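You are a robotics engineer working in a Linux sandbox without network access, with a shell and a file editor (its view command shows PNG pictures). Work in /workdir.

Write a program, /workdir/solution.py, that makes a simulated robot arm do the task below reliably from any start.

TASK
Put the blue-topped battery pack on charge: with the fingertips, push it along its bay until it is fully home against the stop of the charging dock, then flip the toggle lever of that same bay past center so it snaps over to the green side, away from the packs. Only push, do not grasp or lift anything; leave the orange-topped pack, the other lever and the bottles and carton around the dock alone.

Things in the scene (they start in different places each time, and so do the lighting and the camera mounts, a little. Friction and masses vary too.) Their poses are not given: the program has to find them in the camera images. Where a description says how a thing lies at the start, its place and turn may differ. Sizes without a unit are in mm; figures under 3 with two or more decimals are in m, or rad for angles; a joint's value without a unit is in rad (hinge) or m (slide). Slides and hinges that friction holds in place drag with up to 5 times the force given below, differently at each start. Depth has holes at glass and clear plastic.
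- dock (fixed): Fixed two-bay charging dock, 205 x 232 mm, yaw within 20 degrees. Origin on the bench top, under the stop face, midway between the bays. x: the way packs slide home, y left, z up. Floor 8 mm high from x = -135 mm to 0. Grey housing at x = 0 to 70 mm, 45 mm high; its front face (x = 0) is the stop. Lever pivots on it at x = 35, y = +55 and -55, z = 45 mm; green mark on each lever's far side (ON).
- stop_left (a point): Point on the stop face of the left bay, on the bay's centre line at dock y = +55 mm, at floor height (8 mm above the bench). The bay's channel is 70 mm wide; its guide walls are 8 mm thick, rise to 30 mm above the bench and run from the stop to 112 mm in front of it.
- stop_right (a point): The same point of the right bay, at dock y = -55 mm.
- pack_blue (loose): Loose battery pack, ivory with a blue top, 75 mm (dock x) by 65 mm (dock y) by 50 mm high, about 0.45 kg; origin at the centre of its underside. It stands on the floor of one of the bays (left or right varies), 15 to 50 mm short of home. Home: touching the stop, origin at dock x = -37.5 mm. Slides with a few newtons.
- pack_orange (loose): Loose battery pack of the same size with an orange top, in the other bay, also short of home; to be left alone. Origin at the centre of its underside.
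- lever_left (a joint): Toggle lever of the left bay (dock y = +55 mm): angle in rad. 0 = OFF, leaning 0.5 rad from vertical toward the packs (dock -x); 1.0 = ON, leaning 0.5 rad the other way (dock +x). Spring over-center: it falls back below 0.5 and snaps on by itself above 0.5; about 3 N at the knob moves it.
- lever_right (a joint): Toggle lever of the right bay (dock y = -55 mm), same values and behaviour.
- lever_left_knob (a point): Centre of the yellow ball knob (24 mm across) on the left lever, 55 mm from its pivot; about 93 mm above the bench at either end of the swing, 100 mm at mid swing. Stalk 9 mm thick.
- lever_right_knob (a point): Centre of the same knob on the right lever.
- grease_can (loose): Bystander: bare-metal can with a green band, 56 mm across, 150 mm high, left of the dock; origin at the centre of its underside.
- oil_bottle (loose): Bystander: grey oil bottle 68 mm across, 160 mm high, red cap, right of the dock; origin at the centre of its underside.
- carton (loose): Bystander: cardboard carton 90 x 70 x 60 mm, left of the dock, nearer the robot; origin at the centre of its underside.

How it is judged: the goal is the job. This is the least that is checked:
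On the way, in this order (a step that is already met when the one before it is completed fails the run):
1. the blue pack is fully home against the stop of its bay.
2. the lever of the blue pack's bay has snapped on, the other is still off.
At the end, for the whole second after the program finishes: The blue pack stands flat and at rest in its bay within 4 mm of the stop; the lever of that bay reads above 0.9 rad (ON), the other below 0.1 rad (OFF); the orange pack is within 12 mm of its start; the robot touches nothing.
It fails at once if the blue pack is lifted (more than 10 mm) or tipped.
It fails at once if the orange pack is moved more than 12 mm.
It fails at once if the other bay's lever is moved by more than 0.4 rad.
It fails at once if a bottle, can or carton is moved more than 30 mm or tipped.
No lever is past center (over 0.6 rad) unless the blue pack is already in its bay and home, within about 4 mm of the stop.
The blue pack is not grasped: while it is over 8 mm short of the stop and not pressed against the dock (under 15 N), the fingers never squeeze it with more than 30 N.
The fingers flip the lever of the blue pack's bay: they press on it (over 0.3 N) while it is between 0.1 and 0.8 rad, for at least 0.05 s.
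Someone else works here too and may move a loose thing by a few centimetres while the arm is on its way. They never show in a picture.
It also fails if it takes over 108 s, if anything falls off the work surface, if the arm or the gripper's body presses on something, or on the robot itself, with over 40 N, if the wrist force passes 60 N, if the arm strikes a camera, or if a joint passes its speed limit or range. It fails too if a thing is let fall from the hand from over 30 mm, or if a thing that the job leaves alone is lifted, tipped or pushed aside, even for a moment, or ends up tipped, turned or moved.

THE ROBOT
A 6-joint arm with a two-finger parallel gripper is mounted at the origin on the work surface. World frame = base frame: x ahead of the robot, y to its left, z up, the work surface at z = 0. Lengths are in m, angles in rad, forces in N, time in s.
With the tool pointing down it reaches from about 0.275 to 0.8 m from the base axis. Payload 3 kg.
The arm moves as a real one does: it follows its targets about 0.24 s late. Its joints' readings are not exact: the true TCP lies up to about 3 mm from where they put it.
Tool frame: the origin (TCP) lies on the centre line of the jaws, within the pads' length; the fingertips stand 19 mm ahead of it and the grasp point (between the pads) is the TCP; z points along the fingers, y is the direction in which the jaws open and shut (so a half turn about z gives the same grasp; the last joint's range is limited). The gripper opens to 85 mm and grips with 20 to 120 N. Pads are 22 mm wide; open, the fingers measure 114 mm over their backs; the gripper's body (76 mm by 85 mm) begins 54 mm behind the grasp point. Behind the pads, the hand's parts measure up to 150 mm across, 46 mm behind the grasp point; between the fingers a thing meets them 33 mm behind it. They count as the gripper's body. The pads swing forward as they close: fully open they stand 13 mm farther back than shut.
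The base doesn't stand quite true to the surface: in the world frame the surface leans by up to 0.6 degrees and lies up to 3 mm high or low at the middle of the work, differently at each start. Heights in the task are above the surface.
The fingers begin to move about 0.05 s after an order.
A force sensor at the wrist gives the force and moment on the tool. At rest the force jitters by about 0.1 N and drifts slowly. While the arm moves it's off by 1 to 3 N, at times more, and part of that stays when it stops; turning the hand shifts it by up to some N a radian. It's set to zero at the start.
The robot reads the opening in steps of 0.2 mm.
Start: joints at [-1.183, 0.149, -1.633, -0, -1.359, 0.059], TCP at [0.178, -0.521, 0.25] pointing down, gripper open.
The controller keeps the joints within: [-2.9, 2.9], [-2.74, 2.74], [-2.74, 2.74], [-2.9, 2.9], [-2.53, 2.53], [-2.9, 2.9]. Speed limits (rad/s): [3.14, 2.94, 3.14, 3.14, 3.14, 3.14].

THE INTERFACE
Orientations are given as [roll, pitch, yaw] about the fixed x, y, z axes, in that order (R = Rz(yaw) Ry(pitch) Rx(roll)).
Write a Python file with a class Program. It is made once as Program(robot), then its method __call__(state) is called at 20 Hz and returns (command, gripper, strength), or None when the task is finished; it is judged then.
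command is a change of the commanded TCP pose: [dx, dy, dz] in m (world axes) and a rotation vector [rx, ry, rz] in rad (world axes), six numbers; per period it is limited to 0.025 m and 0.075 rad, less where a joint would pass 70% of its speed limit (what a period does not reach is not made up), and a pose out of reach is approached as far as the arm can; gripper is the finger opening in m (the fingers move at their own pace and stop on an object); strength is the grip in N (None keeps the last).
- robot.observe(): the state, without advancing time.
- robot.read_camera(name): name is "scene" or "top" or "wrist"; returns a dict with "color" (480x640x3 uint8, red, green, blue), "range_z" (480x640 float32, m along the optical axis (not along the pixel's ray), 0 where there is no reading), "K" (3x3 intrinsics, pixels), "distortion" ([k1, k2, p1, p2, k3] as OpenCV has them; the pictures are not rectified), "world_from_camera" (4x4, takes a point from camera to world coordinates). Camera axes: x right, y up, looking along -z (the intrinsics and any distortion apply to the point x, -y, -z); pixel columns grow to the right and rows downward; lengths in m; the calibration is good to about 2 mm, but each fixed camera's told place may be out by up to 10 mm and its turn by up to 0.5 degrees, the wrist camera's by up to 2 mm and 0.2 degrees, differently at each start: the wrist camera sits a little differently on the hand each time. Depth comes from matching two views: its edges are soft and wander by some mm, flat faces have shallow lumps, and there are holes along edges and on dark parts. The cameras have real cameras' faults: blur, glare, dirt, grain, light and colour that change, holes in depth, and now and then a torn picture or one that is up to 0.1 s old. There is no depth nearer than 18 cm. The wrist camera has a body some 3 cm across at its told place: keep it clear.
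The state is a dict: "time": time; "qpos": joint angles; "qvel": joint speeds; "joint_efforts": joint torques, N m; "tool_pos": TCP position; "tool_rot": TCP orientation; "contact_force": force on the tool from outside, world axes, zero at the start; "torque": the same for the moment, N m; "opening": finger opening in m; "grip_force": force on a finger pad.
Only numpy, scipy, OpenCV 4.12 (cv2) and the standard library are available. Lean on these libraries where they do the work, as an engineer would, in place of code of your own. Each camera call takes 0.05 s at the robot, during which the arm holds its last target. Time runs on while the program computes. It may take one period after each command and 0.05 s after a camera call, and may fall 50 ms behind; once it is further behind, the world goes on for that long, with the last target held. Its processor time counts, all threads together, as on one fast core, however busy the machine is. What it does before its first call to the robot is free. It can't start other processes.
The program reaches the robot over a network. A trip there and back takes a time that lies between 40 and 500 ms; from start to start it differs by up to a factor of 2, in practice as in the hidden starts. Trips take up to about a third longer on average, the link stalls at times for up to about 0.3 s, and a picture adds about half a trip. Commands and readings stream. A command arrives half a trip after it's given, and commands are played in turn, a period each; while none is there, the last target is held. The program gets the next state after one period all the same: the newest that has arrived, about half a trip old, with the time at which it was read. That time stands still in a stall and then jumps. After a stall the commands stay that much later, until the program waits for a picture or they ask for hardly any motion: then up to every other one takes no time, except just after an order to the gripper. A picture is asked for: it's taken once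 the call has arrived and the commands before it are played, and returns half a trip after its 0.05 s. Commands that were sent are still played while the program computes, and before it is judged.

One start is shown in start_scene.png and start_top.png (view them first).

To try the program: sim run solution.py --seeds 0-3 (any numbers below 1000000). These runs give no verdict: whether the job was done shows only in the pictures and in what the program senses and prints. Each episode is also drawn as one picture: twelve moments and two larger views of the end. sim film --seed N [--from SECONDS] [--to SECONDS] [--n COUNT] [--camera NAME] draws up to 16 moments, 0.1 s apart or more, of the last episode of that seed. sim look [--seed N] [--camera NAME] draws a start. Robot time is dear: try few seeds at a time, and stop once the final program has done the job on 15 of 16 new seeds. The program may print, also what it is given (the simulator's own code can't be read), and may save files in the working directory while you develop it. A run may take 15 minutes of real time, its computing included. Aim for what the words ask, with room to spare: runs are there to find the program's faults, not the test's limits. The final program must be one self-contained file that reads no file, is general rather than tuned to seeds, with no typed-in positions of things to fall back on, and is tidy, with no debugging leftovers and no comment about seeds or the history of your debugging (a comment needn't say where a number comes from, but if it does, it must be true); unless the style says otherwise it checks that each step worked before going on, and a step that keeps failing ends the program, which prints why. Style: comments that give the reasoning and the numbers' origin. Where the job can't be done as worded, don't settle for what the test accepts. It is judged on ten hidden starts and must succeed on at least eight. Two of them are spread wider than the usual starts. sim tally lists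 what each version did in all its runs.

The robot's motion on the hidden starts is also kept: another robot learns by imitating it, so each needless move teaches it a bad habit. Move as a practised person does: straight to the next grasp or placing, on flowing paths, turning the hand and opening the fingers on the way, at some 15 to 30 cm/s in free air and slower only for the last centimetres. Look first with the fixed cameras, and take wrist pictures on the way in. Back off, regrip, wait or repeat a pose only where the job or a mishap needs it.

View /workdir/start_scene.png

View /workdir/start_top.png

```bash
cd /workdir; ls -la; sim --help; sim run --help; sim look --help; python3 -V; nproc
```

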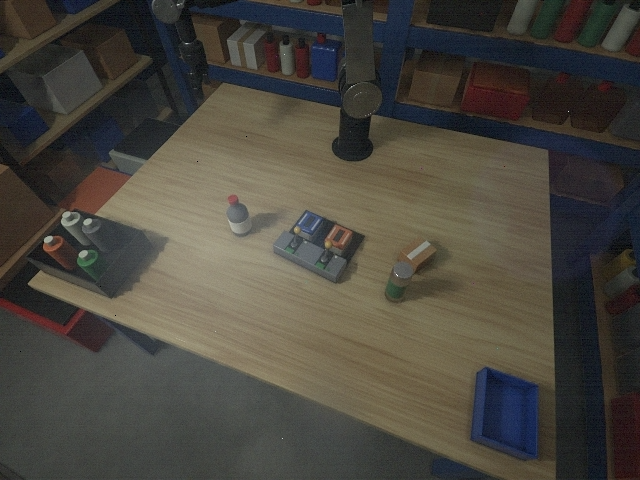

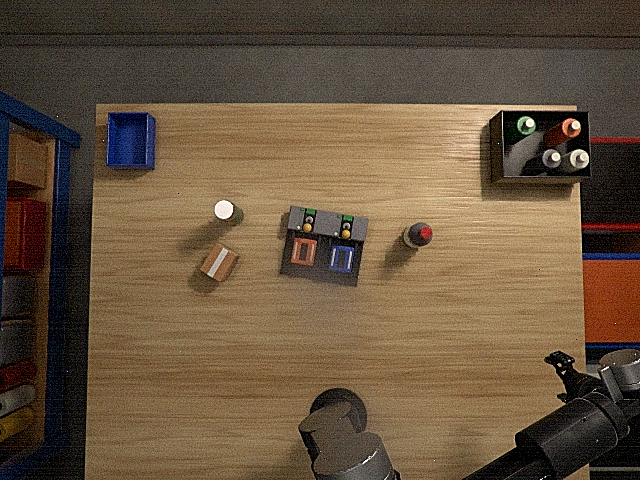

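```text
total 1184
drwxr-xr-x  3 agent agent   4096 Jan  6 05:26 .
drwxr-xr-x 23 root  root    4096 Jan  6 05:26 ..
drwxr-xr-x  2 agent agent   4096 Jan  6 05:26 pics
-rw-r--r--  1 agent agent 490651 Jan  1  1970 start_scene.png
-rw-r--r--  1 agent agent 707312 Jan  1  1970 start_top.png
usage: sim [-h] {run,look,film,tally} ...

positional arguments:
  {run,look,film,tally}

options:
  -h, --help            show this help message and exit
usage: sim run [-h] [--seeds SEEDS] [--film] program

positional arguments:
  program

options:
  -h, --help     show this help message and exit
  --seeds SEEDS
  --film
usage: sim look [-h] [--seed SEED] [--camera CAMERA]

options:
  -h, --help       show this help message and exit
  --seed SEED
  --camera CAMERA
Python 3.13.15
4
```

```bash
cd /workdir; mkdir -p d; cat > probe.py <<'E'
import numpy as np, pickle, time, os
from scipy.spatial.transform import Rotation as R
class Program:
    def __init__(s, robot):
        s.r=robot
    def __call__(s,st):
        np.set_printoptions(precision=4,suppress=True)
        print(st)
        d={n:s.r.read_camera(n) for n in ('top','scene','wrist')}
        d['st']=s.r.observe()
        print(d['st']['time'])
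        for n in ('top','scene','wrist'): print(n,d[n]['K'],d[n]['distortion'],d[n]['world_from_camera'],d[n].keys())
        pickle.dump(d,open('/workdir/d/p_%d.pkl'%int(time.time()*1000),'wb'))
        return None
E
sim run probe.py --seeds 0-3; ls d pics
```

```text
seed 0: ran (3.86 s)
  peaks (forces smoothed over 0.04 s; joint_speed as a share of its limit): {'wrist_N': 0.03, 'joint_speed': 0.0}
  printed:
    {'time': 0.0, 'qpos': array([-1.1831,  0.1496, -1.6335,  0.0001, -1.3595,  0.0589]), 'qvel': array([ 0.0013, -0.0007, -0.0028, -0.0016, -0.0019, -0.0002]), 'joint_efforts': array([ -0.0659, -25.2301,  20.1638,  -0.71  ,  -0.0057,   0.0015]), 'tool_pos': array([ 0.1775, -0.5203,  0.2498]), 'tool_rot': array([-3.1416,  0.001 , -1.242 ]), 'contact_force': array([0., 0., 0.]), 'torque': array([-0.0001, -0.0008,  0.0005]), 'grip_force': 0.0, 'opening': 0.085306}
    2.2667
    top [[432.1133   0.     324.1533]
     [  0.     431.5667 239.7867]
     [  0.       0.       1.    ]] [-0.0562  0.0644  0.0006  0.0008 -0.0208] [[-0.0102  0.9968 -0.0791  0.4516]
     [-0.9999 -0.0105 -0.0031  0.0272]
     [-0.0039  0.079   0.9969  1.2769]
     [ 0.      0.      0.      1.    ]] dict_keys(['color', 'range_z', 'K', 'distortion', 'world_from_camera'])
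    scene [[338.74   0.   316.53]
     [  0.   337.82 232.51]
     [  0.     0.     1.  ]] [ 0.057 -0.05   0.     0.     0.   ] [[-0.3458 -0.7795  0.5223  1.0843]
     [ 0.9382 -0.2962  0.1792  0.2382]
     [ 0.0151  0.552   0.8337  0.9703]
     [ 0.      0.      0.      1.    ]] dict_keys(['color', 'range_z', 'K', 'distortion', 'world_from_camera'])
    wrist [[333.7333   0.     319.5   ]
     [  0.     338.4667 239.5   ]
     [  0.       0.       1.    ]] [-0.0428 -0.001   0.      0.      0.    ] [[-0.9463  0.3111  0.0882  0.1838]
     [-0.3234 -0.9119 -0.2529 -0.5889]
     [ 0.0017 -0.2678  0.9635  0.3736]
     [ 0.      0.      0.      1.    ]] dict_keys(['color', 'range_z', 'K', 'distortion', 'world_from_camera'])
seed 1: ran (3.27 s)
  peaks (forces smoothed over 0.04 s; joint_speed as a share of its limit): {'wrist_N': 0.02, 'joint_speed': 0.0}
  printed:
    {'time': 0.0, 'qpos': array([-1.1831,  0.1496, -1.6335,  0.0001, -1.3595,  0.0589]), 'qvel': array([-0.0007,  0.0004, -0.0023, -0.0003,  0.0028,  0.0019]), 'joint_efforts': array([  0.1936, -25.304 ,  20.1484,  -0.6877,  -0.0072,   0.0035]), 'tool_pos': array([ 0.1775, -0.5203,  0.2497]), 'tool_rot': array([-3.1416,  0.0011, -1.242 ]), 'contact_force': array([0., 0., 0.]), 'torque': array([0.009 , 0.006 , 0.0034]), 'grip_force': 0.0, 'opening': 0.085306}
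    1.7833
    top [[432.1133   0.     324.1533]
     [  0.     431.5667 239.7867]
     [  0.       0.       1.    ]] [-0.0562  0.0644  0.0006  0.0008 -0.0208] [[-0.02    0.9965 -0.0806  0.4396]
     [-0.9998 -0.0203 -0.003   0.0471]
     [-0.0046  0.0805  0.9967  1.2929]
     [ 0.      0.      0.      1.    ]] dict_keys(['color', 'range_z', 'K', 'distortion', 'world_from_camera'])
    scene [[338.74   0.   316.53]
     [  0.   337.82 232.51]
     [  0.     0.     1.  ]] [ 0.057 -0.05   0.     0.     0.   ] [[-0.2992 -0.7847  0.5429  1.0962]
     [ 0.9541 -0.2517  0.1621  0.2238]
     [ 0.0095  0.5665  0.824   0.9196]
     [ 0.      0.      0.      1.    ]] dict_keys(['color', 'range_z', 'K', 'distortion', 'world_from_camera'])
    wrist [[333.7333   0.     319.5   ]
     [  0.     338.4667 239.5   ]
     [  0.       0.       1.    ]] [-0.0428 -0.001   0.      0.      0.    ] [[-0.9463  0.3111  0.0882  0.1838]
     [-0.3233 -0.9119 -0.2529 -0.5889]
     [ 0.0017 -0.2678  0.9635  0.3736]
     [ 0.      0.      0.      1.    ]] dict_keys(['color', 'range_z', 'K', 'distortion', 'world_from_camera'])
seed 2: ran (3.34 s)
  peaks (forces smoothed over 0.04 s; joint_speed as a share of its limit): {'wrist_N': 0.03, 'joint_speed': 0.0}
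  printed:
    {'time': 0.0, 'qpos': array([-1.1831,  0.1496, -1.6335,  0.0001, -1.3595,  0.0589]), 'qvel': array([-0.0006, -0.0012,  0.0013,  0.0011,  0.0009, -0.0015]), 'joint_efforts': array([ -0.1276, -25.2235,  20.1669,  -0.7151,  -0.0027,  -0.0027]), 'tool_pos': array([ 0.1776, -0.5203,  0.2498]), 'tool_rot': array([-3.1416,  0.0011, -1.242 ]), 'contact_force': array([0., 0., 0.]), 'torque': array([-0.0001,  0.0013,  0.001 ]), 'grip_force': 0.0, 'opening': 0.085306}
    1.8333
    top [[432.1133   0.     324.1533]
     [  0.     431.5667 239.7867]
     [  0.       0.       1.    ]] [-0.0562  0.0644  0.0006  0.0008 -0.0208] [[ 0.0139  0.996  -0.0882  0.4416]
     [-0.9998  0.0153  0.0156  0.0524]
     [ 0.0169  0.0879  0.996   1.3013]
     [ 0.      0.      0.      1.    ]] dict_keys(['color', 'range_z', 'K', 'distortion', 'world_from_camera'])
    scene [[338.74   0.   316.53]
     [  0.   337.82 232.51]
     [  0.     0.     1.  ]] [ 0.057 -0.05   0.     0.     0.   ] [[-0.3486 -0.7781  0.5225  1.1004]
     [ 0.9373 -0.2876  0.197   0.2464]
     [-0.003   0.5584  0.8295  0.9503]
     [ 0.      0.      0.      1.    ]] dict_keys(['color', 'range_z', 'K', 'distortion', 'world_from_camera'])
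    wrist [[333.7333   0.     319.5   ]
     [  0.     338.4667 239.5   ]
     [  0.       0.       1.    ]] [-0.0428 -0.001   0.      0.      0.    ] [[-0.9463  0.3111  0.0882  0.1838]
     [-0.3234 -0.9119 -0.2529 -0.5889]
     [ 0.0017 -0.2678  0.9635  0.3736]
     [ 0.      0.      0.      1.    ]] dict_keys(['color', 'range_z', 'K', 'distortion', 'world_from_camera'])
seed 3: ran (3.14 s)
  peaks (forces smoothed over 0.04 s; joint_speed as a share of its limit): {'wrist_N': 0.02, 'joint_speed': 0.0}
  printed:
    {'time': 0.0, 'qpos': array([-1.1831,  0.1496, -1.6335,  0.0001, -1.3595,  0.0589]), 'qvel': array([-0.0014,  0.0015, -0.0003,  0.0014, -0.0003, -0.0014]), 'joint_efforts': array([ -0.2575, -25.4142,  20.1199,  -0.7228,  -0.0177,  -0.0005]), 'tool_pos': array([ 0.1776, -0.5203,  0.2497]), 'tool_rot': array([-3.1416,  0.001 , -1.242 ]), 'contact_force': array([0., 0., 0.]), 'torque': array([-0.0071,  0.0011,  0.0054]), 'grip_force': 0.0, 'opening': 0.085306}
    1.6583
    top [[432.1133   0.     324.1533]
     [  0.     431.5667 239.7867]
     [  0.       0.       1.    ]] [-0.0562  0.0644  0.0006  0.0008 -0.0208] [[ 0.0236  0.9976 -0.0655  0.4435]
     [-0.9997  0.023  -0.0101  0.0412]
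     [-0.0086  0.0657  0.9978  1.2988]
     [ 0.      0.      0.      1.    ]] dict_keys(['color', 'range_z', 'K', 'distortion', 'world_from_camera'])
    scene [[338.74   0.   316.53]
     [  0.   337.82 232.51]
     [  0.     0.     1.  ]] [ 0.057 -0.05   0.     0.     0.   ] [[-0.3363 -0.7882  0.5155  1.0932]
     [ 0.9417 -0.2772  0.1905  0.2357]
     [-0.0072  0.5495  0.8355  0.9538]
     [ 0.      0.      0.      1.    ]] dict_keys(['color', 'range_z', 'K', 'distortion', 'world_from_camera'])
    wrist [[333.7333   0.     319.5   ]
     [  0.     338.4667 239.5   ]
     [  0.       0.       1.    ]] [-0.0428 -0.001   0.      0.      0.    ] [[-0.9463  0.3111  0.0882  0.1838]
     [-0.3234 -0.9119 -0.2529 -0.5889]
     [ 0.0017 -0.2678  0.9635  0.3736]
     [ 0.      0.      0.      1.    ]] dict_keys(['color', 'range_z', 'K', 'distortion', 'world_from_camera'])
4 run
d:
p_1799213365527.pkl
p_1799213365755.pkl
p_1799213365794.pkl
p_1799213365974.pkl

pics:
```

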